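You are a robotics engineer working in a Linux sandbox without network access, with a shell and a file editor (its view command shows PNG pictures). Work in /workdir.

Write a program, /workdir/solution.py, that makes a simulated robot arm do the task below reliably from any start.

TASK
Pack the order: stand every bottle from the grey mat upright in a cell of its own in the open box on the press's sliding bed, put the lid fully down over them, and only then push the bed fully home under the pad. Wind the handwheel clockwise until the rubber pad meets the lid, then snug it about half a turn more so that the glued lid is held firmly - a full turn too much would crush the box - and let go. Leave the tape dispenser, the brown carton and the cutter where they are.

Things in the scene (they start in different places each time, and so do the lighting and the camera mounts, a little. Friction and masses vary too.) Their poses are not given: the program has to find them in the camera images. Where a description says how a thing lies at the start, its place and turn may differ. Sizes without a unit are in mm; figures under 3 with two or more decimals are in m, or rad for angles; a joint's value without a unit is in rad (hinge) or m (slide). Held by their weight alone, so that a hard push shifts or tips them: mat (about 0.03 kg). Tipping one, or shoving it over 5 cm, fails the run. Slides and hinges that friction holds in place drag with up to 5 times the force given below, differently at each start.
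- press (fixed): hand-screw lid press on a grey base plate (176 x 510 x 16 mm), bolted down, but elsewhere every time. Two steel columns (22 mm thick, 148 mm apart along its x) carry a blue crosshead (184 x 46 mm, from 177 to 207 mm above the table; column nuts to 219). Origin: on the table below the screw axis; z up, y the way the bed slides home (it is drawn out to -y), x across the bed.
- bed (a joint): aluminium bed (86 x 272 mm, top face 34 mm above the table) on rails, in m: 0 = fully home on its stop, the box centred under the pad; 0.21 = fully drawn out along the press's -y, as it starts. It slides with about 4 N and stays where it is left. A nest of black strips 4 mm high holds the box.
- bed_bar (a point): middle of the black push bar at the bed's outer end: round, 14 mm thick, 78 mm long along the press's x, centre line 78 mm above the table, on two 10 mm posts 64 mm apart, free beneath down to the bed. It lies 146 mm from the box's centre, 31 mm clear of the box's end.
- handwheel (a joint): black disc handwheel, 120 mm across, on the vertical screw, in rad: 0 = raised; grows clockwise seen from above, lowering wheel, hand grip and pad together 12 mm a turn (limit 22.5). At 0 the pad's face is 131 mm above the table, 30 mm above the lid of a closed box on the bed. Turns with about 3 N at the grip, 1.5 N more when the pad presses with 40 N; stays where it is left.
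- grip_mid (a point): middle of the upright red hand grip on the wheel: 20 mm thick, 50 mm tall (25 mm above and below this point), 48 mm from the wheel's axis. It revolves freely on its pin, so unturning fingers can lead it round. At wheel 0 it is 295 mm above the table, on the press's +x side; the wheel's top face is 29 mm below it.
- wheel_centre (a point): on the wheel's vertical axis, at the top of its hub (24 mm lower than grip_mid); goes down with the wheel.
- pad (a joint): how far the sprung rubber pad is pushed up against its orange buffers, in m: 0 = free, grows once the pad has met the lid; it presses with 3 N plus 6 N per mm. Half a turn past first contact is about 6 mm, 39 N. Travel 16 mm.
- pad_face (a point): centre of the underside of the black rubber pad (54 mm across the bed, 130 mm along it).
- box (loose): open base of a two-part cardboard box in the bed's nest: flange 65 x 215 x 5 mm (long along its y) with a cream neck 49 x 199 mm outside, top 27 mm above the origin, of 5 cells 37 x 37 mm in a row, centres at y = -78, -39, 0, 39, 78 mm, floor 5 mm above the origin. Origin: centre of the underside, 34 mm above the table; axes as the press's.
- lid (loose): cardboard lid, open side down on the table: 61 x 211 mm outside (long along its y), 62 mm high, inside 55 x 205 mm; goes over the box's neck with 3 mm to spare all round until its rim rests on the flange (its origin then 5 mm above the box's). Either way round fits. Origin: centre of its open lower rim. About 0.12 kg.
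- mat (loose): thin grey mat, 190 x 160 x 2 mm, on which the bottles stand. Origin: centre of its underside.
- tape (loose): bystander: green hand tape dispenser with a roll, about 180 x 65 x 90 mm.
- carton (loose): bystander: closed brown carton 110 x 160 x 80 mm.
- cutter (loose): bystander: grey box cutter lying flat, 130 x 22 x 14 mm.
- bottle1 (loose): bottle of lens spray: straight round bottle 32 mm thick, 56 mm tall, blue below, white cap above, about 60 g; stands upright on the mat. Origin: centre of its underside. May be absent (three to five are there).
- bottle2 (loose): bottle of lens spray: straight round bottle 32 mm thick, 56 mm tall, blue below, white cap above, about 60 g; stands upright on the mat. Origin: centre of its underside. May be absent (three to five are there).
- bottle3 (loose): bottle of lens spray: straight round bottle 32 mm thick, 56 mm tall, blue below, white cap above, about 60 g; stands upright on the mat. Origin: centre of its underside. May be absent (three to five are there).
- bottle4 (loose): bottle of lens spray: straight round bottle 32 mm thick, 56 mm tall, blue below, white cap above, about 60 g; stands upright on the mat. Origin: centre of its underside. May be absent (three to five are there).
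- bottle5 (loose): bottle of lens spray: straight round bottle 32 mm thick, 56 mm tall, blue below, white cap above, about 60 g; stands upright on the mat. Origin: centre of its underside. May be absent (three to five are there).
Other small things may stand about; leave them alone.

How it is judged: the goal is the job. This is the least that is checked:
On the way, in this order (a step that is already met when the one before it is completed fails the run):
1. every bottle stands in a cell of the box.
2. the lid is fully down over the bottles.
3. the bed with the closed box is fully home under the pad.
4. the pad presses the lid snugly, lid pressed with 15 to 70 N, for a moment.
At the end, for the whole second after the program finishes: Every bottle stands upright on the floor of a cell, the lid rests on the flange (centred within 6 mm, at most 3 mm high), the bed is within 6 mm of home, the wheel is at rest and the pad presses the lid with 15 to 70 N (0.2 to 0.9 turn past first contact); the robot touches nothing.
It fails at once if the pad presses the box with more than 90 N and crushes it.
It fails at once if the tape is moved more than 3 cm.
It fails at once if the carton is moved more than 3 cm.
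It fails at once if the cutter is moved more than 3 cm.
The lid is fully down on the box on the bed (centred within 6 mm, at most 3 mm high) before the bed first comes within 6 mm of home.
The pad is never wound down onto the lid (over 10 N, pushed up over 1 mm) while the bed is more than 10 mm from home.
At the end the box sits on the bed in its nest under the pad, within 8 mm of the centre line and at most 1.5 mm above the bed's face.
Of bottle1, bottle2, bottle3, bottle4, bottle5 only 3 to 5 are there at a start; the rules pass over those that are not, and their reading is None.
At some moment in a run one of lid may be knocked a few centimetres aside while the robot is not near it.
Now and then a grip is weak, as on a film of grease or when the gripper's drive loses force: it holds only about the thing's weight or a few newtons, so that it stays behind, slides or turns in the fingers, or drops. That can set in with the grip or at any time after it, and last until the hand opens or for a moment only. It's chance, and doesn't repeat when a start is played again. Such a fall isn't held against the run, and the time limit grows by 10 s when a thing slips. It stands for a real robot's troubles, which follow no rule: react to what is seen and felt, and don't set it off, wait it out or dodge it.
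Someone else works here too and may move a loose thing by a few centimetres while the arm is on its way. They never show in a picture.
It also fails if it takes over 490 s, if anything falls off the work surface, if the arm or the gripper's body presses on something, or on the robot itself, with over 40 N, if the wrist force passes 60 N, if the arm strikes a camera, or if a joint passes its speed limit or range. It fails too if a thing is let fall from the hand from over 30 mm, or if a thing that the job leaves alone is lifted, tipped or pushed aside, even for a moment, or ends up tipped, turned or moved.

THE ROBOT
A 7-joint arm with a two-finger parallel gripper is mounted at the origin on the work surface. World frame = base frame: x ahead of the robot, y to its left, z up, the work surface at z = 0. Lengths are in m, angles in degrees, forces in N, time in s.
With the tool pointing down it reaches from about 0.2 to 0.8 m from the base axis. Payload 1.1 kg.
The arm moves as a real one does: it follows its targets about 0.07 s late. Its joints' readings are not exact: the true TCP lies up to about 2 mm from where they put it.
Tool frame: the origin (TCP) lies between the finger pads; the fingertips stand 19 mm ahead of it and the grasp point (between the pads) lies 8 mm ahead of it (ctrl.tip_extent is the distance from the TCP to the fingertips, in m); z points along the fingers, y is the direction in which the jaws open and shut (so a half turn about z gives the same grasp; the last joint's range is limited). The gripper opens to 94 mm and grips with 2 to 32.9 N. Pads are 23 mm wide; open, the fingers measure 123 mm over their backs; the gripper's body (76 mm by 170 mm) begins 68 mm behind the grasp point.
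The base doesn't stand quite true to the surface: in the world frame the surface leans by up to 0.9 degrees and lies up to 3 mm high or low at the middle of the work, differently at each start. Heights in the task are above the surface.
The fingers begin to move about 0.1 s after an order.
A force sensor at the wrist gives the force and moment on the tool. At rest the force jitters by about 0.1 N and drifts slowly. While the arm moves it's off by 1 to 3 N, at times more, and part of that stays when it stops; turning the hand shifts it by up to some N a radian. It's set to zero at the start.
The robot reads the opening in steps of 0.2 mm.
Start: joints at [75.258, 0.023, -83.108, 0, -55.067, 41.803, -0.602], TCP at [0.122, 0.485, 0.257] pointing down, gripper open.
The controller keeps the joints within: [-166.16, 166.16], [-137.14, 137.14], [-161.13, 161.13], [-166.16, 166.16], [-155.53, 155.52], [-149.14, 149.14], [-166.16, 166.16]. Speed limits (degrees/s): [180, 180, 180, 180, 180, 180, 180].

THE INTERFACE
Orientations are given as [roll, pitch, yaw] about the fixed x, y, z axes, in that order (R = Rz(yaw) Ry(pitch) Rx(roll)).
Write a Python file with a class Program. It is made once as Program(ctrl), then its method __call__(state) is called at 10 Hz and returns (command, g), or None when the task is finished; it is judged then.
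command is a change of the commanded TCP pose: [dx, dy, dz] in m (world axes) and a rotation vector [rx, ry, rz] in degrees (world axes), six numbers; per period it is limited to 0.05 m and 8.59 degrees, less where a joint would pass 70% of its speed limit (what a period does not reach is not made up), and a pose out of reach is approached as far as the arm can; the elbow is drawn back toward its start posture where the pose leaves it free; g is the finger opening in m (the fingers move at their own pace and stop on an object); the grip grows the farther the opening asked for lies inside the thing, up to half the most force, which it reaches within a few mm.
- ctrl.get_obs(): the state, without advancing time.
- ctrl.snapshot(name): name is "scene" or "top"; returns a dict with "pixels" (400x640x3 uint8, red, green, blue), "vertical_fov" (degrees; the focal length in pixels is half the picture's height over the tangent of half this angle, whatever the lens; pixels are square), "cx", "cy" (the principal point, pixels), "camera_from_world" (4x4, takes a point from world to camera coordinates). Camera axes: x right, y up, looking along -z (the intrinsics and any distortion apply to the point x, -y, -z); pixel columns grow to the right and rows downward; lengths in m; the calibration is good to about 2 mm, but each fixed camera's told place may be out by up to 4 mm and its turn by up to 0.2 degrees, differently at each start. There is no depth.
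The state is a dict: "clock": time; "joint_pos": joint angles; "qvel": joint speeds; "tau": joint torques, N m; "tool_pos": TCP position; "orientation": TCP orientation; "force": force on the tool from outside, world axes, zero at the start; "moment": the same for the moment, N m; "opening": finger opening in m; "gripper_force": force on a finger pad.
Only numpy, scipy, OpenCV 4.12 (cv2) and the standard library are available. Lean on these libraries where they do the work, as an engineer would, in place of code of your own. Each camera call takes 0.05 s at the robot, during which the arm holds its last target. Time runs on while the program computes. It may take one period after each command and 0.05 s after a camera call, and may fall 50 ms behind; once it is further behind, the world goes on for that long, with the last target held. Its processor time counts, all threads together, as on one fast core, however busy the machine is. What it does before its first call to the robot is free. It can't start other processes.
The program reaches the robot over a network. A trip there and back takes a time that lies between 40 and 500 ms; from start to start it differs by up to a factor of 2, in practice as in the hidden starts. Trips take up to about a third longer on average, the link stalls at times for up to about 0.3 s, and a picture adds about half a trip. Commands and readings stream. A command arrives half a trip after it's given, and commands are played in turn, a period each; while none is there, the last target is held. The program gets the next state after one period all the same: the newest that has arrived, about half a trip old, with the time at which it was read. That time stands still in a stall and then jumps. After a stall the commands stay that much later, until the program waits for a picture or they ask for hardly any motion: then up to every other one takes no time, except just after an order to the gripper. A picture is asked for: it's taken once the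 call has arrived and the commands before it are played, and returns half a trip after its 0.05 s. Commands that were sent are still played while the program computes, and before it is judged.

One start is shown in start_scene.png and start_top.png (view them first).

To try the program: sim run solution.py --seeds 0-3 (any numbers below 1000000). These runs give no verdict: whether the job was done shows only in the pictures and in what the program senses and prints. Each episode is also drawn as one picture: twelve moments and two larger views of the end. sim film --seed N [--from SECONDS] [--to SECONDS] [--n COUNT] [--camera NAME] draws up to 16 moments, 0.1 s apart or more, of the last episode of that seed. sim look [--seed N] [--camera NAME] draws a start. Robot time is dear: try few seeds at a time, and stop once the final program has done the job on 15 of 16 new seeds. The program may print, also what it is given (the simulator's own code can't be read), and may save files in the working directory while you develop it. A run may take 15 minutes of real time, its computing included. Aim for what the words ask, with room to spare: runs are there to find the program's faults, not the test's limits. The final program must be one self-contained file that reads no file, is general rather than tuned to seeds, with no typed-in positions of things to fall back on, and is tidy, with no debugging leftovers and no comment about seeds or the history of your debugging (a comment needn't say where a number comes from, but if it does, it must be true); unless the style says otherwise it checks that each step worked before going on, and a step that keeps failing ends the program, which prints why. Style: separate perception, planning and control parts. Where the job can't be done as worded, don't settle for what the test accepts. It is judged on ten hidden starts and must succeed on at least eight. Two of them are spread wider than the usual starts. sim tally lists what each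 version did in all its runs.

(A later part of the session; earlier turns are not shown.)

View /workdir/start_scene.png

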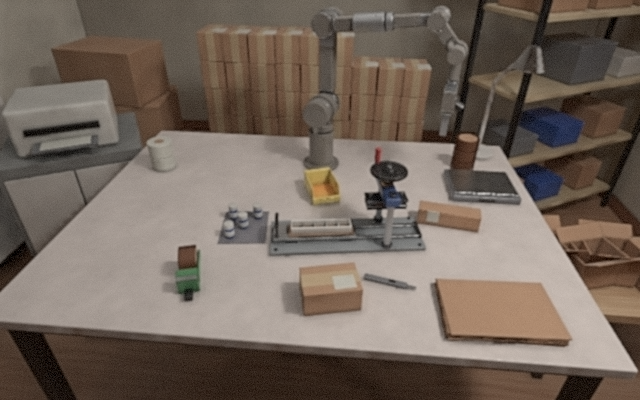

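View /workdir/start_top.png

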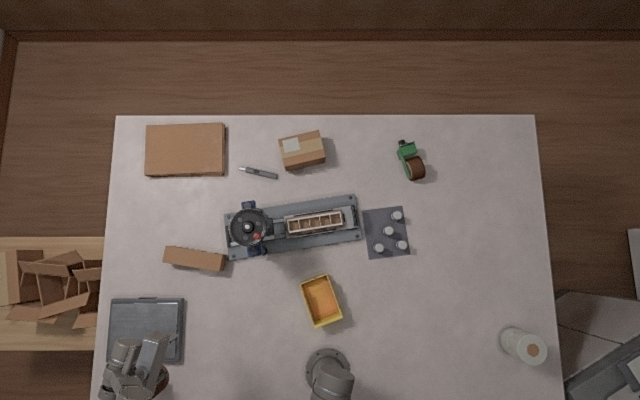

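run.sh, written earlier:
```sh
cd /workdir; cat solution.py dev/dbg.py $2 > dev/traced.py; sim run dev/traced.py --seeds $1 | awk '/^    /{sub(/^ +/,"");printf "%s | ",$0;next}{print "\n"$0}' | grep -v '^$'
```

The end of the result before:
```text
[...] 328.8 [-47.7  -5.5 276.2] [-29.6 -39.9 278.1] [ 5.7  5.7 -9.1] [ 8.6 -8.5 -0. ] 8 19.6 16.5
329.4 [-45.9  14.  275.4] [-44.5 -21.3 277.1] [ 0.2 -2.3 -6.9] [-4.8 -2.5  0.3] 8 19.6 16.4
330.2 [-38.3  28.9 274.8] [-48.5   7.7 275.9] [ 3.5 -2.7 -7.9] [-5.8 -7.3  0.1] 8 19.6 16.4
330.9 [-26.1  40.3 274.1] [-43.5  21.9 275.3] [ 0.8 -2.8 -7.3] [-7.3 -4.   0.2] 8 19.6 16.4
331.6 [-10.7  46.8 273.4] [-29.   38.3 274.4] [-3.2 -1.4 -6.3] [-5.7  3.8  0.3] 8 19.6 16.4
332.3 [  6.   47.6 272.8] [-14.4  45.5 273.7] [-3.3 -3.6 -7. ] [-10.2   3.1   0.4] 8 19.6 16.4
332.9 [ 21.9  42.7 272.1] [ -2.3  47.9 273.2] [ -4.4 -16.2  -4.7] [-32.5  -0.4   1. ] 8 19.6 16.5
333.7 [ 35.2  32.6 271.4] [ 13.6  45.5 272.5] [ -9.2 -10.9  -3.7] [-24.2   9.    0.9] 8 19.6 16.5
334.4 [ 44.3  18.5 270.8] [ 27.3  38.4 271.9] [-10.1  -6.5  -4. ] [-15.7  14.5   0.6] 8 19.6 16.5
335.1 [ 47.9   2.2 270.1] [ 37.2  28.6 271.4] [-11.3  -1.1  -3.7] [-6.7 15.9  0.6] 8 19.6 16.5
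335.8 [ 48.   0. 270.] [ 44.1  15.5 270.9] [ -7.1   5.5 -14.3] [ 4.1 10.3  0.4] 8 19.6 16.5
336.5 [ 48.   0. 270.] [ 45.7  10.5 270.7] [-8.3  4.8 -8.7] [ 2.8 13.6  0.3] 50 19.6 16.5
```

```bash
cd /workdir; python3 - <<'E'
s=open('solution.py').read()
a=s.index("        for _ in range(4):\n            yield from arm.wait()");b=s.index("    def wind_press")
s=s[:a]+'''        yield from arm.wait()
        stop = yield from arm.feel(home.shifted(0.035 * Y), 5.0, 0.005)
        yield from arm.move(arm.pose._replace(pos=arm.position() - 0.015 * Y))
        if stop is None or not -0.003 < stop[1] - home.pos[1] < 0.008:
            raise Failure("the bed does not stop at home")

'''+s[b:]
s=s.replace('''to its seat, trying nearby if it catches."""''','''to its seat, trying nearby if it catches.

        Returns the offset at which it went in, or None.
        """''')
s=s.replace('''        for offset in self.SEARCH + self.play:''','''        seat = seat.shifted(self.play)
        for offset in self.SEARCH:''')
s=s.replace('''            if not arm.holds(width):
                return False
            contact''','''            if not arm.holds(width):
                return None
            contact''')
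s=s.replace('''                return True
            yield from arm.move(arm.pose.at_height(contact[2] + 0.005))
        return False''','''                return offset
            yield from arm.move(arm.pose.at_height(contact[2] + 0.005))
        return None''')
s=s.replace('''        if (yield from self.insert(seat, width)):
            yield from arm.fingers(opening)''','''        offset = yield from self.insert(seat, width)
        if offset is not None:
            self.aim = self.aim + 0.9 * offset
            yield from arm.fingers(opening)''')
s=s.replace("            if (yield from self.insert(seat, width)):","            if (yield from self.insert(seat, width)) is not None:")
s=s.replace("BOX_FLOOR]) + hold, ACROSS)","BOX_FLOOR]) + hold + self.aim, ACROSS)")
s=s.replace("        self.planner = self.first = self.mat = None\n","        self.aim = np.zeros(3)      # correction learnt from the bottles packed so far\n        self.planner = self.first = self.mat = None\n")
open('solution.py','w').write(s)
E
sed -i "s/^        print('%.0f %s'/        if not(name=='feel' and r is None) and not(name=='carry' and r is True): print('%.0f %s'/; s/'F%.0f'%pk);return r/'F%.0f'%pk)\n        return r/; s/_w(Job,n,lambda s,arm,a,r:r)/_w(Job,n,lambda s,arm,a,r:r*1e3 if isinstance(r,np.ndarray) else round(r,2) if isinstance(r,float) else r)/" dev/dbg.py
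time bash dev/run.sh 2-7
```

```text
seed 2: ran (309.31 s, 1.98 s of it while the program computed)
  peaks (forces smoothed over 0.04 s; joint_speed as a share of its limit): {'wrist_N': 32.91, 'joint_speed': 0.38}; upsets: ['lid knocked at 47.3 s', 'lid was moved 19 mm at 143.1 s']
  printed:
14 grasp True 77.8 16.4 F17 | 20 feel [ 0.1 11.1  0.7] F6 | 28 feel [ 0.2  0.6 10.2] F6 | 34 feel [ 0.1  0.1 10.5] F8 | 39 feel [ 0.1  0.3 12.3] F6 | 40 survey lag 0.69 shift [-3.5 -1.8  0. ] play [-0.1  0.9  0. ] tilt [ 0.  -0.6] org [473.1 199.4   1.6] F33 | 52 grasp True 31.7 16.4 F1 | 62 insert [0. 0. 0.] F2 | 75 grasp True 31.7 16.4 F1 | 85 feel [ 0.1 -0.1  4.2] F4 | 85 insert [0. 0. 0.] F4 | 97 grasp True 31.7 16.4 F1 | 107 feel [-0.1 -0.2  4.1] F5 | 107 insert [0. 0. 0.] F5 | 120 grasp True 31.7 16.4 F1 | 129 feel [-0.1 -0.4  4.1] F4 | 129 insert [0. 0. 0.] F4 | 163 grasp False 49.9 16.4 F2 | 182 grasp False 61.0 5.2 F1 | 201 grasp False 49.9 16.4 F2 | 220 grasp True 60.8 16.4 F2 | 240 insert [0. 0. 0.] F3 | 247 feel [ 0.2  0.  19.1] F7 | 259 feel [  0.1 -33.    0.5] F15 | 259 push_bed None F19 | 269 feel [ 0.3 -0.2 39.5] F4 | 269 measure_wheel 4.33 F9 | 273 grasp True 19.6 16.4 F3 | 295 crank 18.85 F18 | 306 feel [-0.1  0.4 12.2] F4 | 306 measure_wheel 18.74 F7 | Done: the order is packed and pressed. | saved r21549 | 
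seed 3: ran (298.65 s, 0.67 s of it while the program computed)
  peaks (forces smoothed over 0.04 s; joint_speed as a share of its limit): {'wrist_N': 23.3, 'joint_speed': 0.37}; upsets: ['lid was moved 25 mm at 4.7 s', 'lid knocked at 39.0 s']
  printed:
16 grasp True 77.8 16.4 F3 | 24 feel [ 0.  15.6  0.6] F5 | 33 feel [ 0.2  0.8 10.1] F4 | 41 feel [0.2 0.3 8.4] F5 | 48 feel [0.1 0.8 9.1] F7 | 49 survey lag 0.99 shift [0.5 2.7 0. ] play [ 0.  1. -0.] tilt [-0.7 -0.2] org [542.3 263.2  -1.6] F21 | 63 grasp True 31.7 16.4 F2 | 64 carry False F2 | 76 grasp True 31.7 16.4 F1 | 89 feel [ 0.6 -0.4  4.2] F3 | 89 insert [0. 0. 0.] F3 | 104 grasp True 31.7 16.4 F1 | 117 feel [ 0.2 -0.6  4.2] F3 | 117 insert [0. 0. 0.] F3 | 132 grasp True 31.7 16.4 F1 | 145 feel [ 0.1 -0.4  4.1] F4 | 145 insert [0. 0. 0.] F4 | 160 grasp True 31.7 16.4 F1 | 172 feel [ 0.2 -0.2  4.1] F7 | 172 insert [0. 0. 0.] F7 | 196 grasp True 60.8 16.4 F1 | 218 feel [0.3 0.6 4.4] F5 | 218 insert [0. 0. 0.] F5 | 227 feel [ 0.3  0.2 19.1] F5 | 241 feel [ -0.9 -32.7   1.7] F15 | 241 push_bed None F19 | 252 feel [ 0.3 -0.2 43. ] F3 | 252 measure_wheel 2.62 F19 | 256 grasp True 19.6 16.4 F8 | 282 crank 18.85 F20 | 295 feel [ 0.4 -0.3 12.2] F3 | 295 measure_wheel 18.71 F8 | Done: the order is packed and pressed. | saved r48381 | 
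seed 4: ran (209.12 s, 0.73 s of it while the program computed)
  peaks (forces smoothed over 0.04 s; joint_speed as a share of its limit): {'wrist_N': 31.64, 'joint_speed': 0.36}
  printed:
16 grasp True 78.0 16.5 F25 | 22 feel [ 0.1 13.8  0.7] F7 | 28 feel [ 0.1  0.5 16.7] F5 | 33 feel [ 0.7  0.2 18.1] F14 | 37 feel [ 0.3  0.6 17.8] F8 | 38 survey lag 0.63 shift [ 5.8 -0.3  0. ] play [-0.3 -0.  -0. ] tilt [0.6 0.1] org [467.2 213.7   4.8] F31 | 49 grasp True 31.7 16.4 F2 | 59 feel [ 0.1 -0.4  4. ] F5 | 59 insert [0. 0. 0.] F5 | 71 grasp True 31.7 16.4 F2 | 82 feel [ 0.1 -0.4  4.1] F6 | 82 insert [0. 0. 0.] F6 | 94 grasp True 31.7 16.4 F2 | 103 feel [-0.1 -0.7  4.1] F5 | 103 insert [0. 0. 0.] F5 | 125 grasp True 60.8 16.4 F3 | 142 feel [-0.  -0.4  4.5] F7 | 142 insert [0. 0. 0.] F7 | 149 feel [ 0.  -0.2 19. ] F5 | 160 feel [ -0.5 -32.9   0.3] F14 | 160 push_bed None F21 | 169 feel [-0.2  0.6 40.6] F4 | 169 measure_wheel 3.74 F19 | 173 grasp True 19.6 16.5 F6 | 196 crank 18.85 F22 | 206 feel [ 0.2 -0.3 12.3] F5 | 206 measure_wheel 18.64 F7 | Done: the order is packed and pressed. | saved r46411 | 
seed 5: ran (246.72 s, 0.72 s of it while the program computed)
  peaks (forces smoothed over 0.04 s; joint_speed as a share of its limit): {'wrist_N': 27.19, 'joint_speed': 0.42}; upsets: ['lid knocked at 22.8 s']
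  printed:
13 grasp True 77.8 16.5 F16 | 20 feel [ 0.2 11.4  0.7] F4 | 27 feel [0.2 0.5 9.4] F5 | 33 feel [ 0.2  0.4 10. ] F6 | 39 feel [ 0.2  0.5 12.3] F6 | 39 survey lag 0.67 shift [ 3.4 -1.3  0. ] play [-0.2  1.1  0. ] tilt [ 0.1 -0.7] org [528.4 172.8   1.7] F27 | 51 grasp True 31.7 16.4 F2 | 61 feel [0.4 0.2 4.2] F7 | 61 insert [0. 0. 0.] F7 | 73 grasp True 31.7 16.4 F2 | 83 feel [0.1 0.  4.1] F4 | 83 insert [0. 0. 0.] F4 | 95 grasp True 31.7 16.4 F2 | 104 feel [-0.1  0.1  4.1] F4 | 104 insert [0. 0. 0.] F4 | 117 grasp False 31.9 3.5 F2 | 129 grasp True 31.7 16.4 F2 | 138 feel [0.1 0.4 4.1] F4 | 138 insert [0. 0. 0.] F4 | 158 grasp True 60.8 16.4 F2 | 177 feel [0.  0.6 6.8] F4 | 177 insert [0. 0. 0.] F4 | 184 feel [ 0.1 -0.4 19. ] F9 | 197 feel [ -0.6 -32.4   0.4] F20 | 197 push_bed None F25 | 206 feel [ 0.1  0.1 40.6] F5 | 206 measure_wheel 3.77 F26 | 210 grasp True 19.6 16.5 F4 | 233 crank 18.85 F21 | 244 feel [-0.1  0.1 12.4] F3 | 244 measure_wheel 18.61 F6 | Done: the order is packed and pressed. | saved r43468 | 
seed 6: ran (210.94 s, 0.65 s of it while the program computed)
  peaks (forces smoothed over 0.04 s; joint_speed as a share of its limit): {'wrist_N': 23.49, 'joint_speed': 0.38}; upsets: ['lid knocked at 8.6 s']
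  printed:
13 grasp True 78.0 16.5 F10 | 19 feel [ 0.6 16.1  0.9] F6 | 26 feel [-0.2  0.6 14.4] F10 | 31 feel [ 0.2  0.5 16.2] F7 | 36 feel [ 0.1  0.7 16.5] F6 | 36 survey lag 0.68 shift [3.1 2.6 0. ] play [-0.5  0.4  0. ] tilt [ 0.7 -0.1] org [576.7 269.7   3.9] F23 | 48 grasp True 31.7 16.4 F2 | 58 feel [0.1 0.2 4.2] F3 | 58 insert [0. 0. 0.] F3 | 71 grasp True 31.7 16.4 F2 | 80 feel [-0.   0.3  6.6] F4 | 80 insert [0. 0. 0.] F4 | 93 grasp True 31.7 16.4 F2 | 102 feel [ 0.1 -0.   4.1] F5 | 102 insert [0. 0. 0.] F5 | 124 grasp True 60.8 16.4 F2 | 141 feel [ 0.2 -0.3  4.5] F7 | 141 insert [0. 0. 0.] F7 | 148 feel [ 0.2 -0.4 19. ] F8 | 161 feel [ -0.2 -33.1   0.1] F19 | 161 push_bed None F23 | 170 feel [ 0.2 -0.4 40.6] F4 | 170 measure_wheel 3.77 F7 | 174 grasp True 19.6 16.4 F5 | 197 crank 18.85 F25 | 208 feel [ 0.3 -0.9 12.2] F5 | 208 measure_wheel 18.68 F7 | Done: the order is packed and pressed. | saved r24310 | 
seed 7: ran (283.0 s, 0.63 s of it while the program computed)
  peaks (forces smoothed over 0.04 s; joint_speed as a share of its limit): {'wrist_N': 26.46, 'joint_speed': 0.37}; upsets: ['lid knocked at 13.7 s']
  printed:
17 grasp True 77.8 16.4 F5 | 25 feel [ 0.3 14.7  0.8] F5 | 33 feel [ 0.1  0.6 12.3] F9 | 40 feel [ 0.1  0.5 11.7] F5 | 46 feel [ 0.1  0.5 13.9] F6 | 47 survey lag 0.97 shift [ 2.1  1.4 -0. ] play [-0.1  0.5 -0. ] tilt [-0.3 -0.7] org [638.7 179.6   3.9] F18 | 61 grasp True 31.7 16.4 F2 | 74 feel [ 0.3 -0.1  4.3] F5 | 74 insert [0. 0. 0.] F5 | 89 grasp True 31.7 16.4 F2 | 102 feel [0.4 0.5 4.3] F4 | 102 insert [0. 0. 0.] F4 | 118 grasp True 31.7 16.4 F2 | 130 feel [0.3 0.4 4.2] F8 | 130 insert [0. 0. 0.] F8 | 146 grasp True 31.7 16.4 F1 | 158 feel [ 0.3 -0.6  4.2] F8 | 158 insert [0. 0. 0.] F8 | 183 grasp True 60.8 16.4 F1 | 207 feel [0.1 0.3 4.5] F4 | 207 insert [0. 0. 0.] F4 | 215 feel [ 0.1  0.3 19. ] F7 | 228 feel [ -0.7 -33.4   0.4] F11 | 228 push_bed None F15 | 241 feel [ 0.1 -0.5 36.7] F4 | 241 measure_wheel 5.79 F16 | 245 grasp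 True 19.6 16.4 F10 | 267 crank 18.85 F26 | 279 feel [ 0.3 -0.8 12.3] F4 | 279 measure_wheel 18.68 F5 | Done: the order is packed and pressed. | saved r42380 | 
seed 2 drawn, picture: /workdir/pics/film_29_2.png
seed 3 drawn, picture: /workdir/pics/film_29_3.png
seed 4 drawn, picture: /workdir/pics/film_29_4.png
seed 5 drawn, picture: /workdir/pics/film_29_5.png
seed 6 drawn, picture: /workdir/pics/film_29_6.png
seed 7 drawn, picture: /workdir/pics/film_29_7.png
6 run

real	6m55.078s
user	0m0.031s
sys	0m0.016s
```

```bash
cd /workdir; python3 dev/lg.py r21549 161.5 165 2; echo; python3 dev/lg.py r21549 181 184 2; echo; python3 dev/lg.py r21549 219 221 1; echo;  python3 dev/lg.py r48381 62.5 65.5 1; echo;  python3 dev/lg.py r21549 38.5 40.5 1; echo;python3 dev/lg.py r43468 196 198.5 2; sim film --seed 2 --from 140 --to 222 --n 12
```

```text
161.5 [ 293.9 -537.7   46. ] [ 293.2 -538.6   45.8] [-0.3 -0.6 -0. ] [0.1 0.1 0. ] 56 81.8 0.0
161.7 [ 293.9 -537.7   46. ] [ 293.4 -538.7   45.8] [-0.4 -0.4  0.2] [-0.   0.1  0.1] 49 73.3 0.0
161.9 [ 293.9 -537.7   46. ] [ 293.6 -538.8   45.8] [-0.2 -0.5  0.1] [0.1 0.  0. ] 49 64.7 0.0
162.2 [ 293.9 -537.7   46. ] [ 293.1 -538.6   45.7] [-0.3 -0.2  0.1] [-0.   0.   0.1] 49 56.8 0.0
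162.4 [ 293.9 -537.7   46. ] [ 293.  -537.7   45.5] [-1.3 -1.1  1.2] [-0.2  1.6 -0. ] 49 49.9 16.4
162.6 [ 293.9 -537.7   46. ] [ 293.  -537.7   45.6] [-0.3 -1.  -1.5] [-0.6 -0.  -0.1] 49 49.9 16.4
162.7 [ 293.9 -537.7   46. ] [ 293.  -537.6   45.8] [-0.6 -0.6 -3.1] [0.  0.4 0.1] 88 49.9 16.4
162.9 [ 293.9 -537.7   46. ] [ 293.2 -537.7   46.3] [-0.4 -0.7 -3.2] [0.1 0.6 0.1] 88 49.9 16.4
163.1 [ 293.9 -537.7   46. ] [ 293.6 -537.9   46.5] [-0.5 -0.5 -2.9] [0.1 0.7 0. ] 88 49.9 16.4
163.3 [ 293.9 -537.7   46. ] [ 294.3 -538.1   46.9] [ 0.1 -0.1  0.2] [0.  0.  0.1] 88 80.2 0.0
163.5 [ 293.9 -537.7   46. ] [ 294.4 -538.2   46.9] [-0.2 -0.3 -0.1] [ 0.1  0.1 -0. ] 88 87.7 0.0
163.8 [ 293.9 -537.7   50. ] [ 294.  -538.    46.8] [-0.2 -0.1 -0.2] [0.1 0.2 0.1] 88 87.9 0.0
164.7 [ 293.9 -537.7   76.3] [ 294.1 -538.1   46.8] [-0.3 -0.3  0. ] [ 0.1  0.  -0. ] 88 87.9 0.0
165.0 [ 293.9 -537.7  114.2] [ 294.  -538.    46.8] [ 0.4 -0.6  0. ] [ 0.1 -0.   0.1] 88 87.9 0.0

181.0 [-21.8 245.3  46. ] [-21.8 244.7  45.9] [-0.3  0.2  0. ] [0.1 0.1 0. ] 49 73.5 0.0
181.2 [-21.8 245.3  46. ] [-21.5 244.5  45.9] [-0.3  0.2 -0.2] [ 0.  -0.1  0. ] 49 65.7 0.0
181.4 [-21.8 245.3  46. ] [-21.4 244.5  45.9] [-0.5  0.2 -0.1] [0.2 0.3 0. ] 49 60.8 16.4
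181.6 [-21.8 245.3  46. ] [-21.3 244.6  45.9] [-0.6  0.   0.3] [-0.4 -0.1  0.2] 49 61.0 5.2
181.8 [-21.8 245.3  46. ] [-21.4 244.6  45.9] [-0.5  0.3  0.2] [ 0.  -0.4  0.1] 49 61.0 5.2
182.0 [-21.8 245.3  46. ] [-21.4 244.5  45.9] [0.  0.6 0. ] [ 0.5 -1.4  0.1] 88 61.0 5.2
182.2 [-21.8 245.3  46. ] [-21.6 244.3  45.8] [ 0.   0.7 -0. ] [ 0.5 -1.6  0.1] 88 61.0 5.2
182.4 [-21.8 245.3  46. ] [-21.8 244.1  45.7] [0.1 0.6 0.2] [ 0.4 -1.6  0.2] 88 61.0 5.2
182.7 [-21.8 245.3  46. ] [-22.  243.8  45.6] [-0.5  0.1 -0.2] [ 0.2 -0.  -0. ] 88 84.5 0.0
182.8 [-21.8 245.3  46. ] [-21.7 244.2  46.3] [-0.5  0.1 -0.1] [ 0.2 -0.1 -0. ] 88 87.9 0.0
183.9 [-21.8 245.3  60.8] [-22.2 245.3  46.6] [-0.5  0.2  0.1] [0.2 0.  0. ] 88 87.9 0.0

219.1 [-20.3 245.1  46. ] [-20.6 244.2  49.8] [-0.7  0.6  0.2] [ 0.1 -0.1  0. ] 68 87.9 0.0
219.2 [-20.3 245.1  46. ] [-20.6 244.1  46.6] [-0.7 -0.2  0.3] [ 0.2 -0.1  0.1] 64 87.9 0.0
219.3 [-20.3 245.1  46. ] [-20.5 244.2  46. ] [-0.2  0.1  0.3] [ 0.  -0.2  0.1] 60 87.7 0.0
219.4 [-20.3 245.1  46. ] [-20.4 244.3  46. ] [-0.2  0.1  0. ] [ 0.1 -0.  -0.1] 56 84.1 0.0
219.5 [-20.3 245.1  46. ] [-20.4 244.4  46. ] [-0.3  0.2  0.3] [ 0.2 -0.1  0. ] 49 79.6 0.0
219.5 [-20.3 245.1  46. ] [-20.3 244.4  46. ] [-0.3  0.1  0. ] [ 0.1 -0.1  0.1] 49 76.8 0.0
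219.7 [-20.3 245.1  46. ] [-20.3 244.4  46. ] [-0.3  0.1  0.1] [ 0.  -0.1 -0.1] 49 71.7 0.0
219.8 [-20.3 245.1  46. ] [-20.3 244.4  46. ] [-0.3  0.2 -0.1] [ 0.2 -0.2 -0. ] 49 68.7 0.0
219.8 [-20.3 245.1  46. ] [-20.3 244.5  46. ] [-0.2  0.1  0.1] [ 0.2 -0.   0. ] 49 65.1 0.0
220.0 [-20.3 245.1  46. ] [-20.3 244.5  46. ] [-0.6  0.2  0.5] [ 0.2  0.4 -0. ] 49 60.8 16.4
220.1 [-20.3 245.1  46. ] [-20.3 244.5  46. ] [-0.7  0.2  0.5] [0.1 0.3 0. ] 49 60.8 16.4
220.2 [-20.3 245.1  46. ] [-20.2 244.5  46. ] [-0.5 -0.2  0.5] [-0.8 -0.2 -0. ] 49 60.8 16.4
220.3 [-20.3 245.1  46. ] [-20.2 244.5  46. ] [-0.5 -0.2  0.5] [-0.8 -0.1 -0.1] 49 60.8 16.4
220.4 [-20.3 245.1  46. ] [-20.2 244.5  46. ] [-0.5 -0.2  0.6] [-0.7 -0.2 -0. ] 49 60.8 16.4
220.5 [-20.3 245.1  49.9] [-20.2 244.5  46. ] [-0.5 -0.1  1.5] [-0.6 -0.5 -0. ] 49 60.8 16.4
220.6 [-20.3 245.1  60.5] [-20.2 244.5  46. ] [-0.4  0.2  1.6] [-0. -1.  0.] 49 60.8 16.5
220.7 [-20.3 245.1  75.8] [-20.2 244.5  46. ] [-0.   0.6  1.5] [ 0.6 -1.6  0.1] 49 60.8 16.5
220.8 [-20.3 245.1  94. ] [-20.2 244.5  46. ] [0.1 1.  1.5] [ 1.1 -2.2  0.2] 49 60.8 16.5
220.9 [-20.3 245.1 113. ] [-20.3 244.4  46. ] [0.3 1.  1.6] [ 1.1 -2.5  0.2] 49 60.8 16.5
221.0 [-20.3 245.1 131.2] [-20.7 243.9  46. ] [-0.3  0.4 -0.3] [ 0.5 -1.1  0.1] 49 60.8 16.4

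62.6 [ -97.7 -535.1   50. ] [ -97.8 -534.7   50. ] [-0.1 -0.5  0.1] [0.  0.1 0. ] 20 31.7 16.4
62.7 [ -97.7 -535.1   53.9] [ -97.8 -534.7   50. ] [-0.  -0.3  0.1] [ 0.1  0.1 -0.1] 20 31.7 16.4
62.8 [ -97.7 -535.1   64.3] [ -97.8 -534.7   50. ] [-0.1 -0.4  0.1] [ 0.   0.1 -0. ] 20 31.7 16.4
62.9 [ -97.7 -535.1   79.3] [ -97.8 -534.7   50. ] [ 0.  -0.4 -0.2] [ 0.1 -0.2 -0. ] 20 31.7 12.3
63.0 [ -97.7 -535.1   97.1] [ -97.8 -534.7   50. ] [ 0.2 -0.4 -0.2] [ 0.1 -0.1 -0. ] 20 31.9 6.1
63.2 [ -97.7 -535.1  115.9] [ -97.8 -534.7   50. ] [-0.  -0.4 -0.2] [ 0.1 -0.2 -0.1] 20 31.9 6.1
63.3 [ -97.7 -535.1  133.7] [ -97.8 -534.8   50. ] [-0.2 -0.3 -0.1] [-0.1 -0.2 -0. ] 20 31.9 6.1
63.4 [ -97.7 -535.1  148.7] [ -97.8 -534.7   50. ] [-0.  -0.5 -0.3] [ 0.1 -0.1  0. ] 20 31.9 6.1
63.5 [ -97.7 -535.1  159.1] [ -97.8 -534.8   50.2] [-0.7  0.  -1.1] [ 0.3  0.3 -0. ] 20 31.9 6.1
63.6 [ -97.7 -535.1  163. ] [ -99.3 -533.6   55.1] [-1.1 -0.6 -1.8] [ 0.2  0.4 -0.1] 20 31.9 6.1
63.7 [ -97.  -531.9  163. ] [ -99.3 -533.4   66.3] [-0.3 -1.2 -0.9] [0.1 0.2 0. ] 20 31.7 6.1
63.8 [ -95.3 -535.4  163. ] [ -97.7 -534.2   85. ] [ 0.1  0.  -0.2] [-0.   0.1 -0. ] 20 24.0 0.0
63.8 [ -91.  -544.9  163. ] [ -97.1 -534.5   95.1] [-0.5  0.5  0.7] [0.1 0.1 0. ] 20 21.4 0.0
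63.9 [ -84.8 -558.6  163. ] [ -96.6 -534.5  114.9] [ 0.  -0.2  0.2] [-0.   0.1  0. ] 20 20.2 0.0
64.1 [ -77.4 -574.9  163. ] [ -96.3 -534.3  143.8] [ 0.5 -1.8  0. ] [0.  0.1 0.1] 20 20.0 0.0
64.2 [ -69.6 -592.   163. ] [ -96.1 -534.3  154.6] [ 2.1 -1.3  0.2] [-0.   0.1  0. ] 20 20.0 0.0
64.3 [ -62.2 -608.3  163. ] [ -96.  -534.2  162.5] [-0.2 -0.2 -0.3] [-0.  0.  0.] 20 20.0 0.0
64.4 [ -55.9 -622.   163. ] [ -96.4 -533.9  164.4] [ 0.2 -0.9 -0.6] [ 0.1  0.1 -0. ] 20 20.0 0.0
64.4 [ -51.6 -631.5  163. ] [ -96.6 -533.8  164.8] [ 0.2 -1.1 -0. ] [-0.1 -0.   0.1] 20 20.0 0.0
64.5 [ -50. -635.  163.] [ -95.9 -534.2  166.3] [-0.6 -0.7 -0.3] [ 0.2  0.5 -0.1] 20 20.0 0.0
64.7 [ -51.7 -631.5  161.8] [ -88.3 -545.1  167.3] [-0.5  0.1 -0.4] [0.4 0.2 0. ] 52 20.0 0.0

38.5 [ -71.4 -137.9   33. ] [ -71.3 -137.5   37.4] [-0.5 -0.5  0. ] [0.1 0.1 0. ] 0 0.4 0.0
38.6 [ -71.4 -137.9   32.4] [ -71.3 -137.5   36.7] [-0.3 -0.3  0.1] [0.2 0.  0.1] 0 0.4 0.0
38.7 [ -71.4 -137.9   31.9] [ -71.3 -137.5   36.3] [-0.5 -0.2 -0.1] [0.1 0.1 0.2] 0 0.4 0.0
38.8 [ -71.4 -137.9   31.3] [ -71.3 -137.5   35.6] [-0.4  0.1 -0.2] [0.1 0.  0.1] 0 0.4 0.0
38.9 [ -71.4 -137.9   35.3] [ -71.3 -137.5   35.3] [-1.3 -0.6  5.4] [0.3 1.9 0.2] 0 0.4 2.6
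39.0 [ -71.4 -140.8   37.5] [ -71.3 -137.5   35.3] [-1.6 -0.8  8.9] [0.5 2.5 0.2] 0 0.4 4.4
39.1 [ -71.4 -148.2   43.1] [ -71.3 -137.5   35.3] [-2.8 -1.1 12.9] [0.6 5.  0.4] 0 0.4 6.4
39.2 [ -71.4 -157.9   50.3] [ -71.3 -137.5   35.3] [-4.4 -1.6 18.4] [0.5 7.8 0.6] 0 0.4 9.1
39.3 [ -71.4 -167.5   57.5] [ -71.3 -137.5   35.2] [-4.8 -2.1 23. ] [0.7 8.8 0.6] 0 0.4 11.5
39.4 [ -71.4 -174.9   63.1] [ -71.3 -137.5   35.2] [-6.3 -2.5 27.5] [ 0.7 11.5  0.7] 0 0.4 13.7
39.5 [ -71.4 -177.9   65.3] [ -71.3 -137.5   35.2] [-6.2 -2.5 27.3] [ 0.7 11.4  0.7] 0 0.4 13.6
39.6 [ -68.  -175.1   69.6] [ -67.8 -135.1   35. ] [-2.3 -1.3  3.8] [-0.5  3.5  0.1] 0 0.4 1.9
39.7 [ -68.  -175.1   80.7] [ -67.9 -138.5   37.8] [ 0.2  0.2 -0.4] [ 0.5 -0.1  0.1] 0 0.4 0.0
39.8 [ -68.  -175.1   96.3] [ -68.6 -146.2   43.8] [0.1 0.6 0. ] [0.2 0.2 0.1] 0 0.4 0.0
39.9 [ -68.  -175.1  114.2] [ -68.3 -157.1   52.5] [ 0.2 -0.3  0.1] [0.1 0.1 0.1] 0 0.4 0.0
40.0 [ -68.  -175.1  132.1] [ -68.6 -168.5   60.6] [-0.9 -0.3  0.2] [0.  0.2 0. ] 0 0.4 0.0
40.1 [ -68.  -175.1  147.8] [ -69.  -174.5   64.3] [-0.6 -0.3  0.2] [ 0.1  0.  -0. ] 0 0.4 0.0
40.2 [ -68.  -175.1  158.8] [ -70.4 -177.4   65.9] [-0.2 -1.2 -0.6] [-0.1  0.2  0. ] 0 0.4 0.0
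40.3 [ -68.  -175.1  163. ] [ -71.2 -176.9   75.5] [-0.5  1.1 -1.4] [-0.   0.1 -0.1] 0 0.4 0.0
40.4 [ -67.2 -177.6  163. ] [ -70.1 -176.4   86. ] [ 0.2 -0.1 -0.2] [ 0.1  0.1 -0. ] 0 0.4 0.0
40.4 [ -65.  -184.8  163. ] [ -68.9 -175.9   98.1] [-0.9  1.3 -0.1] [ 0.1 -0.   0. ] 0 0.4 0.0

196.0 [   0.  -151.7   84. ] [  -0.5 -163.4   84.4] [  6.1 -12.2  -3.7] [-23.5  -6.7  -1.1] 0 0.4 6.0
196.1 [   0.  -150.2   84. ] [  -0.6 -162.6   84.4] [  5.6 -12.3  -3.9] [-23.4  -6.8  -1. ] 0 0.4 6.0
196.4 [   0.  -148.7   84. ] [  -0.6 -162.    84.4] [  6.1 -16.7  -3.6] [-31.5  -6.1  -1. ] 0 0.4 8.3
196.6 [  -0.1 -164.3   84.1] [  -0.5 -161.9   84.4] [  6.1 -19.8  -3. ] [-36.6  -5.1  -1.2] 0 0.4 9.8
196.8 [  -0.5 -174.5   84.4] [  -0.5 -161.8   84.4] [  6.1 -22.6  -2.4] [-41.7  -4.3  -1. ] 0 0.4 11.2
197.0 [  -0.5 -176.9   88.4] [  -0.6 -161.7   84.4] [  5.7 -25.2  -2.1] [-46.3  -3.5  -1. ] 0 0.4 12.5
197.2 [  -0.5 -176.9  116.8] [  -0.5 -162.7   84.4] [ 1.1 -4.7  0.1] [-8.7 -0.  -0.4] 0 0.4 2.5
197.4 [  -0.5 -176.9  164.5] [  -0.1 -164.8   84.4] [ 0.5  0.3 -0.1] [-0.  -0.1 -0.1] 0 0.4 0.0
197.6 [  -0.5 -176.9  221.7] [   0.2 -175.    85.1] [-0.5 -0.3  0.2] [-0.2  0.2  0.1] 0 0.4 0.0
197.8 [  -0.5 -176.9  278.9] [  -4.5 -176.9   90.3] [-0.7 -0.4 -0.3] [-0.   0.3  0. ] 0 0.4 0.0
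198.0 [  -0.5 -176.9  326.6] [  -1.7 -176.6  135.4] [-0.9 -2.1  0.2] [-0.2 -0.  -0. ] 0 0.4 0.0
198.2 [  -0.5 -176.9  355. ] [  -1.  -176.5  179.8] [-1.4 -1.3  1.3] [-0.2  0.1 -0.1] 0 0.4 0.0
198.4 [  -0.5 -180.5  359. ] [  -0.9 -176.5  250.3] [ 0.3 -0.3  0.8] [-0.2  0.1 -0.1] 0 0.4 0.0
picture: /workdir/pics/part_0_2.png
```

View /workdir/pics/part_0_2.png

```bash
cd /workdir; cat > dev/t3.py <<'E'
import pickle,sys,glob
sys.path.insert(0,'.')
from solution import *
np.set_printoptions(precision=1,suppress=True,linewidth=200)
o=[]
for f in sorted(glob.glob('data/r*.pkl')):
    L,P,G=pickle.load(open(f,'rb'))
    T=np.array([l[0]['clock'] for l in L]);gf=np.array([l[0]['gripper_force'] for l in L]);op=np.array([l[0]['opening'] for l in L]);g=np.array([l[4] for l in L])
    weak=(op>g+.008)&(gf>0.05)&(gf<14)&(op>.01)&(op<.07)
    lab,n=ndimage.label(weak);print(f,[(round(T[lab==k][0],1),int((lab==k).sum()),round(gf[lab==k].min(),1),round(op[lab==k][0]*1e3)) for k in range(1,n+1) if (lab==k).sum()>1])
L,P,G=pickle.load(open('data/r21549.pkl','rb'))
print([(i,round(t),n) for i,(t,n,_) in enumerate(P)])
I=[10,11,12,16,17,18,19,20,21,22,23,24]
ims=[P[i][2]['pixels'][...,::-1] for i in I]
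cv2.imwrite('pics/a.png',np.vstack([np.hstack(ims[k:k+3]) for k in range(0,12,3)]))
E
python3 dev/t3.py | sed 's/np.float64//g'
```

View /workdir/pics/a.png

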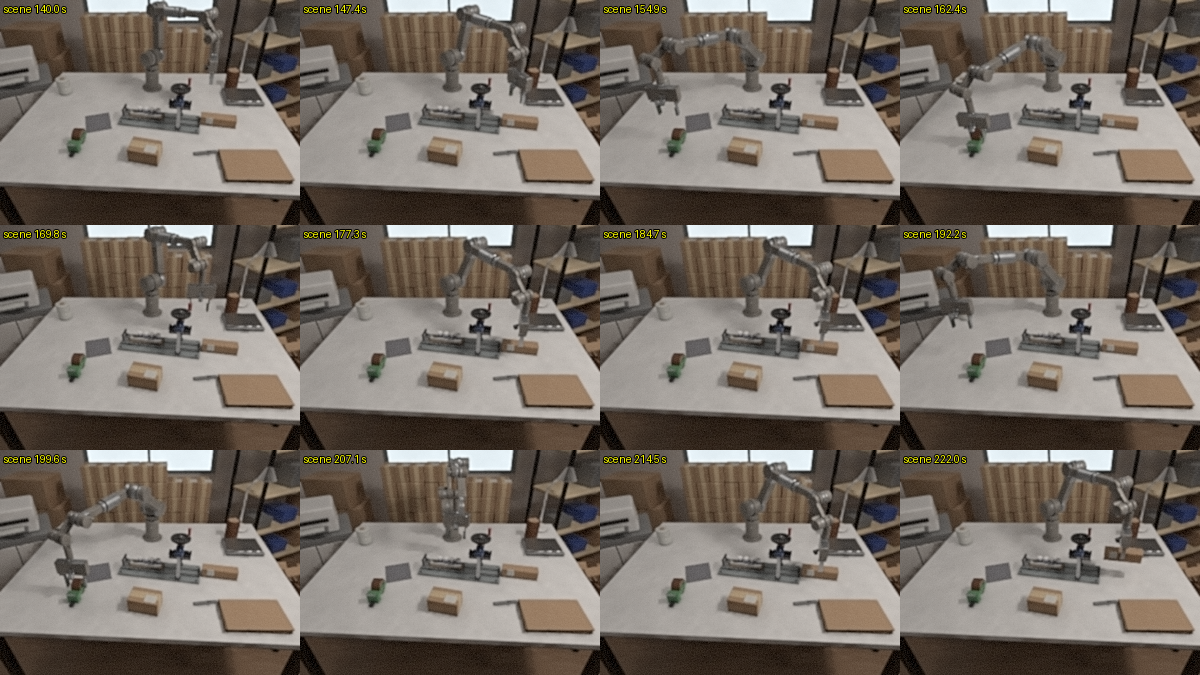

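```text
data/r21549.pkl [((181.6), 3, (5.2), 61)]
data/r24310.pkl [((71.8), 3, (4.1), 32), ((123.6), 2, (0.2), 65)]
data/r36929.pkl []
data/r42380.pkl [((116.9), 2, (0.1), 33)]
data/r43468.pkl [((116.4), 3, (3.5), 32)]
data/r46411.pkl [((93.6), 2, (0.4), 35)]
data/r48381.pkl [((62.9), 8, (6.1), 32)]
data/r58893.pkl []
[(0, 0, 'top'), (1, 1, 'top'), (2, 1, 'top'), (3, 2, 'top'), (4, 44, 'scene'), (5, 44, 'top'), (6, 46, 'scene'), (7, 67, 'scene'), (8, 68, 'top'), (9, 70, 'scene'), (10, 89, 'scene'), (11, 90, 'top'), (12, 92, 'scene'), (13, 112, 'scene'), (14, 112, 'top'), (15, 115, 'scene'), (16, 134, 'scene'), (17, 134, 'top'), (18, 135, 'top'), (19, 141, 'scene'), (20, 142, 'top'), (21, 145, 'scene'), (22, 145, 'top'), (23, 153, 'scene'), (24, 154, 'top'), (25, 156, 'scene'), (26, 157, 'top'), (27, 164, 'top'), (28, 172, 'scene'), (29, 173, 'top'), (30, 176, 'scene'), (31, 176, 'top'), (32, 184, 'top'), (33, 192, 'scene'), (34, 192, 'top'), (35, 195, 'scene'), (36, 196, 'top'), (37, 203, 'top'), (38, 211, 'scene'), (39, 212, 'top'), (40, 214, 'scene'), (41, 215, 'top'), (42, 262, 'top'), (43, 298, 'top')]
```

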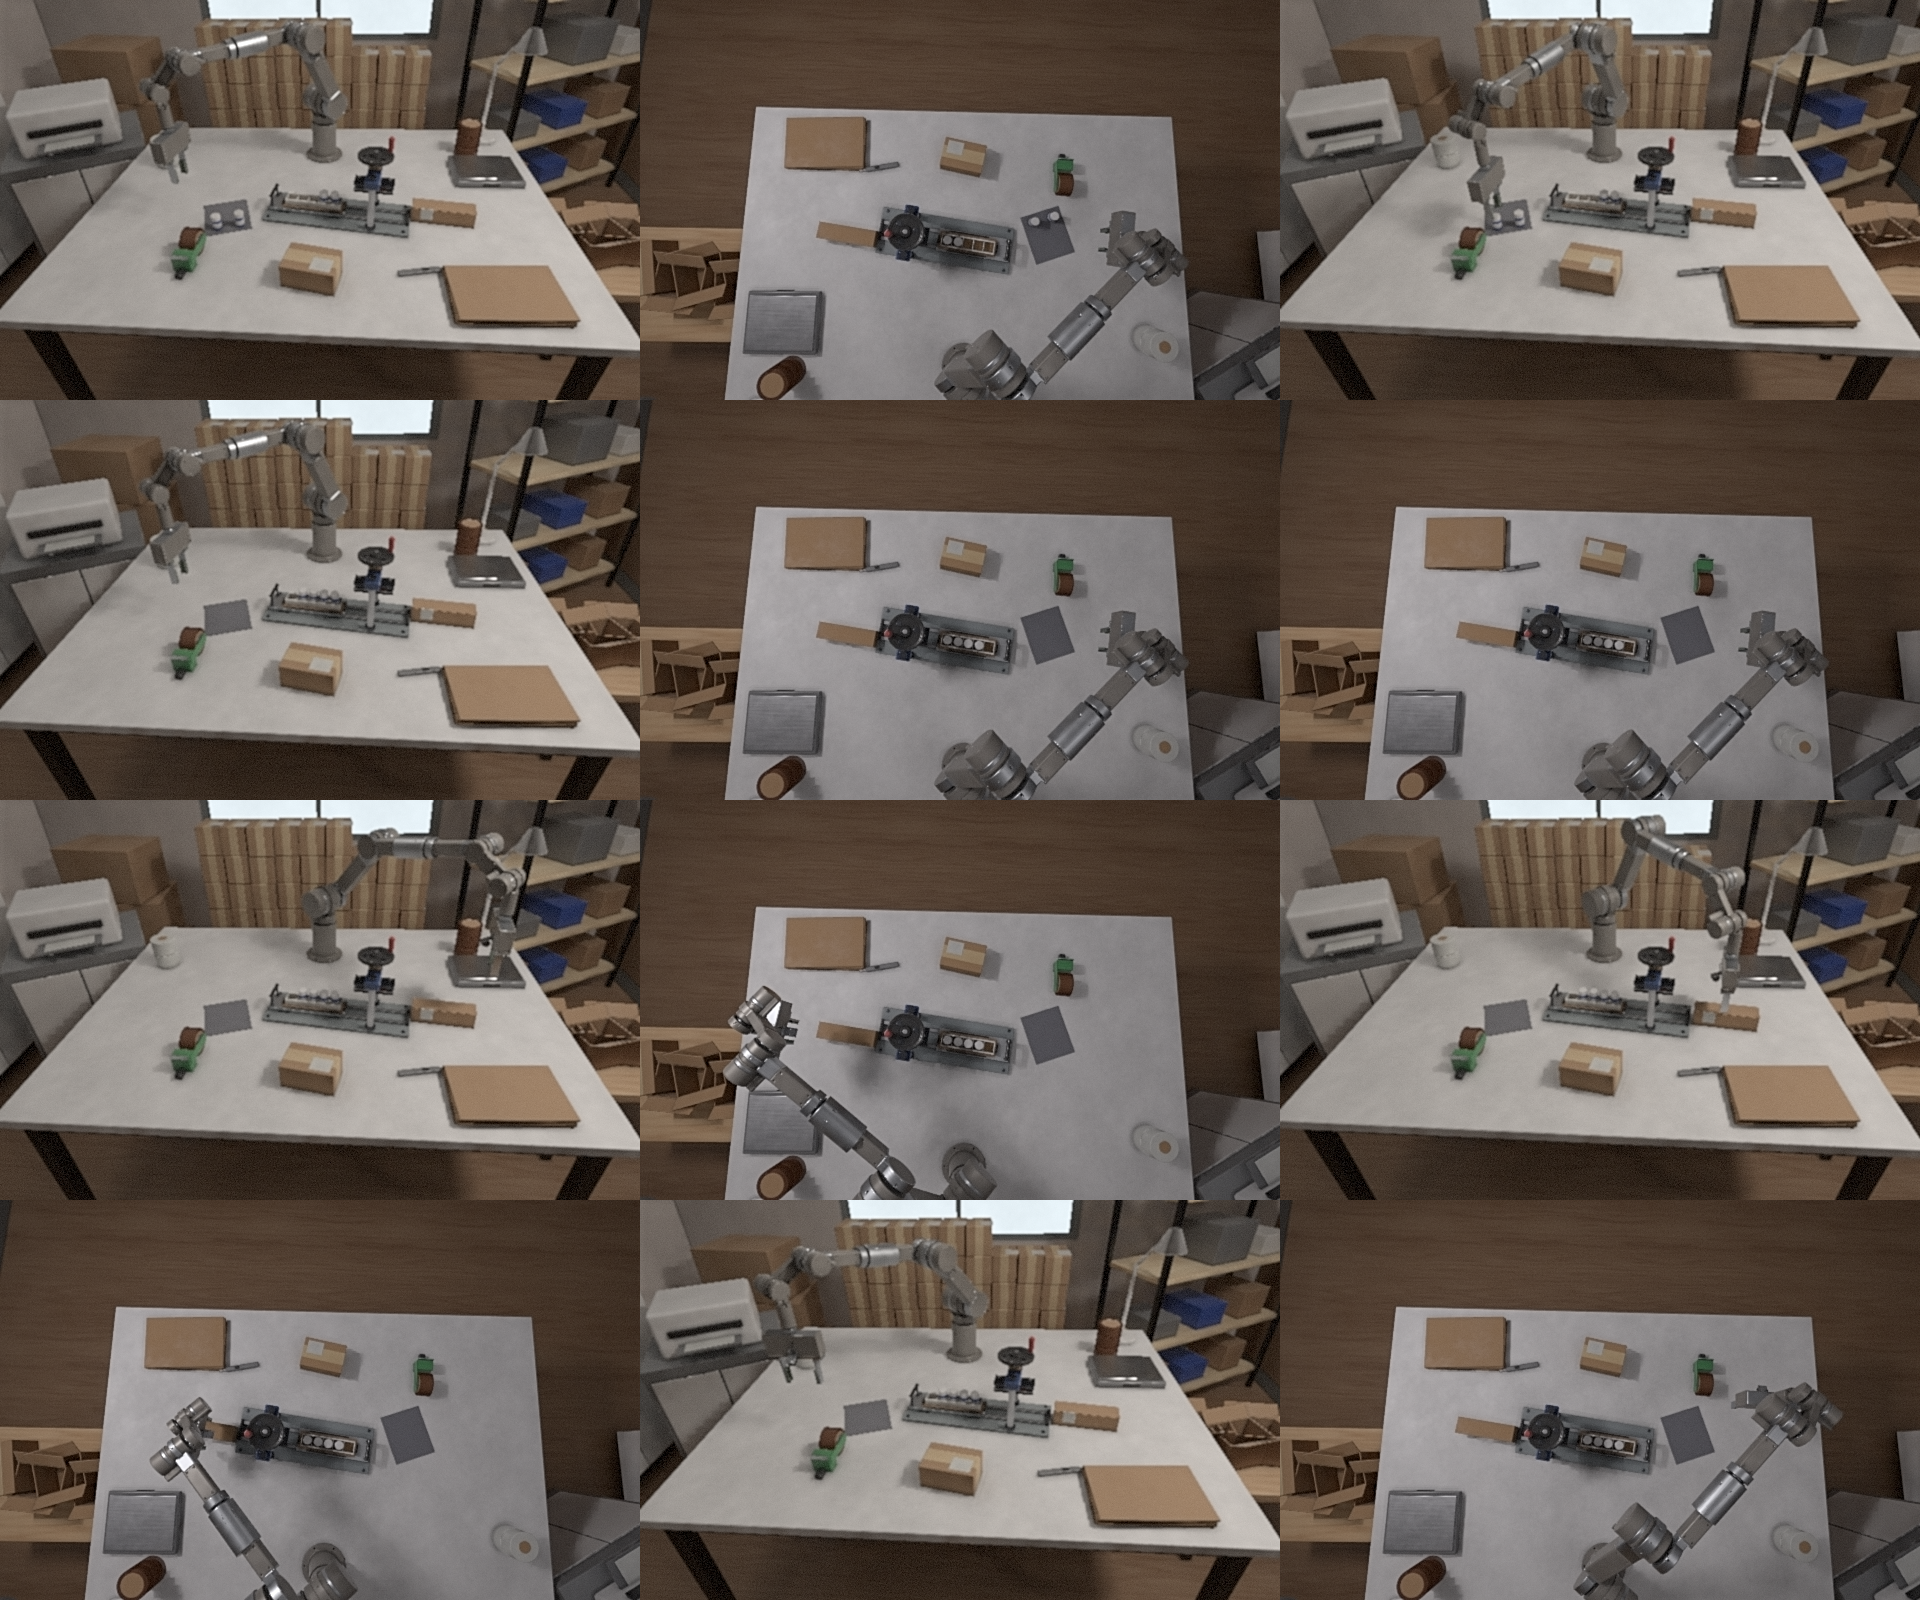

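```bash
cd /workdir; python3 - <<'E'
s=open('solution.py').read()
def cut(a,b,new):
    global s
    i=s.index(a);j=s.index(b,i);s=s[:i]+new+s[j:]
cut("    def feel(self","    def touch(self",'''    def feel(self, goal, threshold=4.0, overshoot=0.003):
        """Creeps to the goal; returns where the TCP met something, or None if it got there.

        The speed is such that the target runs only overshoot on before a contact is felt.
        """
        start, rest = self.pose, self.steady_force()
        distance = np.linalg.norm(goal.pos - start.pos)
        direction = (goal.pos - start.pos) / distance
        done, patience = 0.0, self.lag + 1.5
        while patience > 0 and (goal.pos - self.position()) @ direction > 0.001:
            done = min(distance, done + overshoot / self.lag * PERIOD)
            if done == distance:
                patience -= PERIOD
            yield self.command(start.toward(goal, done / distance))
            if (rest - self.force()) @ direction > threshold:
                contact = self.position()
                done = min(done, (contact - start.pos) @ direction)
                yield self.command(start.toward(goal, done / distance))
                for command in self.wait():
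                    if (rest - self.force()) @ direction > threshold + 1.5:     # noise does not keep growing
                        return contact
                    yield command
                threshold += 0.5
        return None

''')
open('solution.py','w').write(s)
E
cat > dev/drop.py <<'E'

_n=[0]
def _carry(self,path,width):
    arm=self.arm;k=DROPS[_n[0]%len(DROPS)];_n[0]+=1;i=0
    for c in _oc(self,path,width):
        i+=1
        yield (c[0],width+.004) if k<=i<k+4 else c
    yield from arm.wait()
    return arm.holds(width)
_oc=Job.carry;Job.carry=_carry
DROPS=[22,19,16,13,6]
def _stop(self):
    raise Failure('end');yield
Job.close_box=_stop
E
time bash dev/run.sh 1-2 dev/drop.py
```

```text
seed 1: ran (152.35 s, 0.32 s of it while the program computed)
  peaks (forces smoothed over 0.04 s; joint_speed as a share of its limit): {'wrist_N': 17.47, 'joint_speed': 0.37}; upsets: ['lid knocked at 39.9 s']
  printed:
16 grasp True 77.8 16.5 F12 | 26 feel [0.3 5.5 0.8] F6 | 35 feel [ 0.2  0.4 11.6] F7 | 42 feel [ 0.1  0.2 13.6] F5 | 48 feel [ 0.1  0.4 13.8] F6 | 49 survey lag 0.88 shift [ 3.5 -8.4 -0. ] play [-0.8  0.1 -0. ] tilt [0.8 0.1] org [550.2 282.5   1. ] F18 | 63 grasp True 31.7 16.5 F2 | 66 carry False F4 | 80 grasp True 31.7 16.4 F2 | 83 carry False F3 | 97 grasp True 31.7 16.4 F2 | 99 carry False F3 | 113 grasp True 31.7 16.4 F2 | 115 carry False F3 | 128 grasp True 31.7 16.4 F2 | 129 carry False F3 | 142 grasp True 31.7 16.4 F2 | 145 carry False F5 | Stopped: a bottle is missing. | saved r58893 | 
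seed 2: ran (102.81 s, 0.39 s of it while the program computed)
  peaks (forces smoothed over 0.04 s; joint_speed as a share of its limit): {'wrist_N': 23.33, 'joint_speed': 0.37}; upsets: ['lid knocked at 47.3 s']
  printed:
13 grasp True 77.8 16.5 F14 | 21 feel [ 0.2 11.2  0.7] F4 | 29 feel [ 0.2  0.5 10.3] F4 | 36 feel [ 0.2  0.4 10.5] F6 | 41 feel [ 0.1  0.6 12.3] F4 | 42 survey lag 0.69 shift [-3.6 -1.8  0. ] play [-0.1  0.8  0. ] tilt [ 0.  -0.6] org [473.1 199.4   1.6] F23 | 53 grasp True 31.7 16.4 F1 | 56 carry False F4 | 68 grasp True 31.7 16.4 F1 | 70 carry False F3 | 82 grasp True 31.7 16.4 F1 | 84 carry False F3 | 96 grasp True 31.7 16.4 F1 | 97 carry False F2 | Stopped: a bottle is missing. | saved r21549 | 
seed 1 drawn, picture: /workdir/pics/film_31_1.png
seed 2 drawn, picture: /workdir/pics/film_31_2.png
2 run

real	1m43.267s
user	0m0.032s
sys	0m0.008s
```

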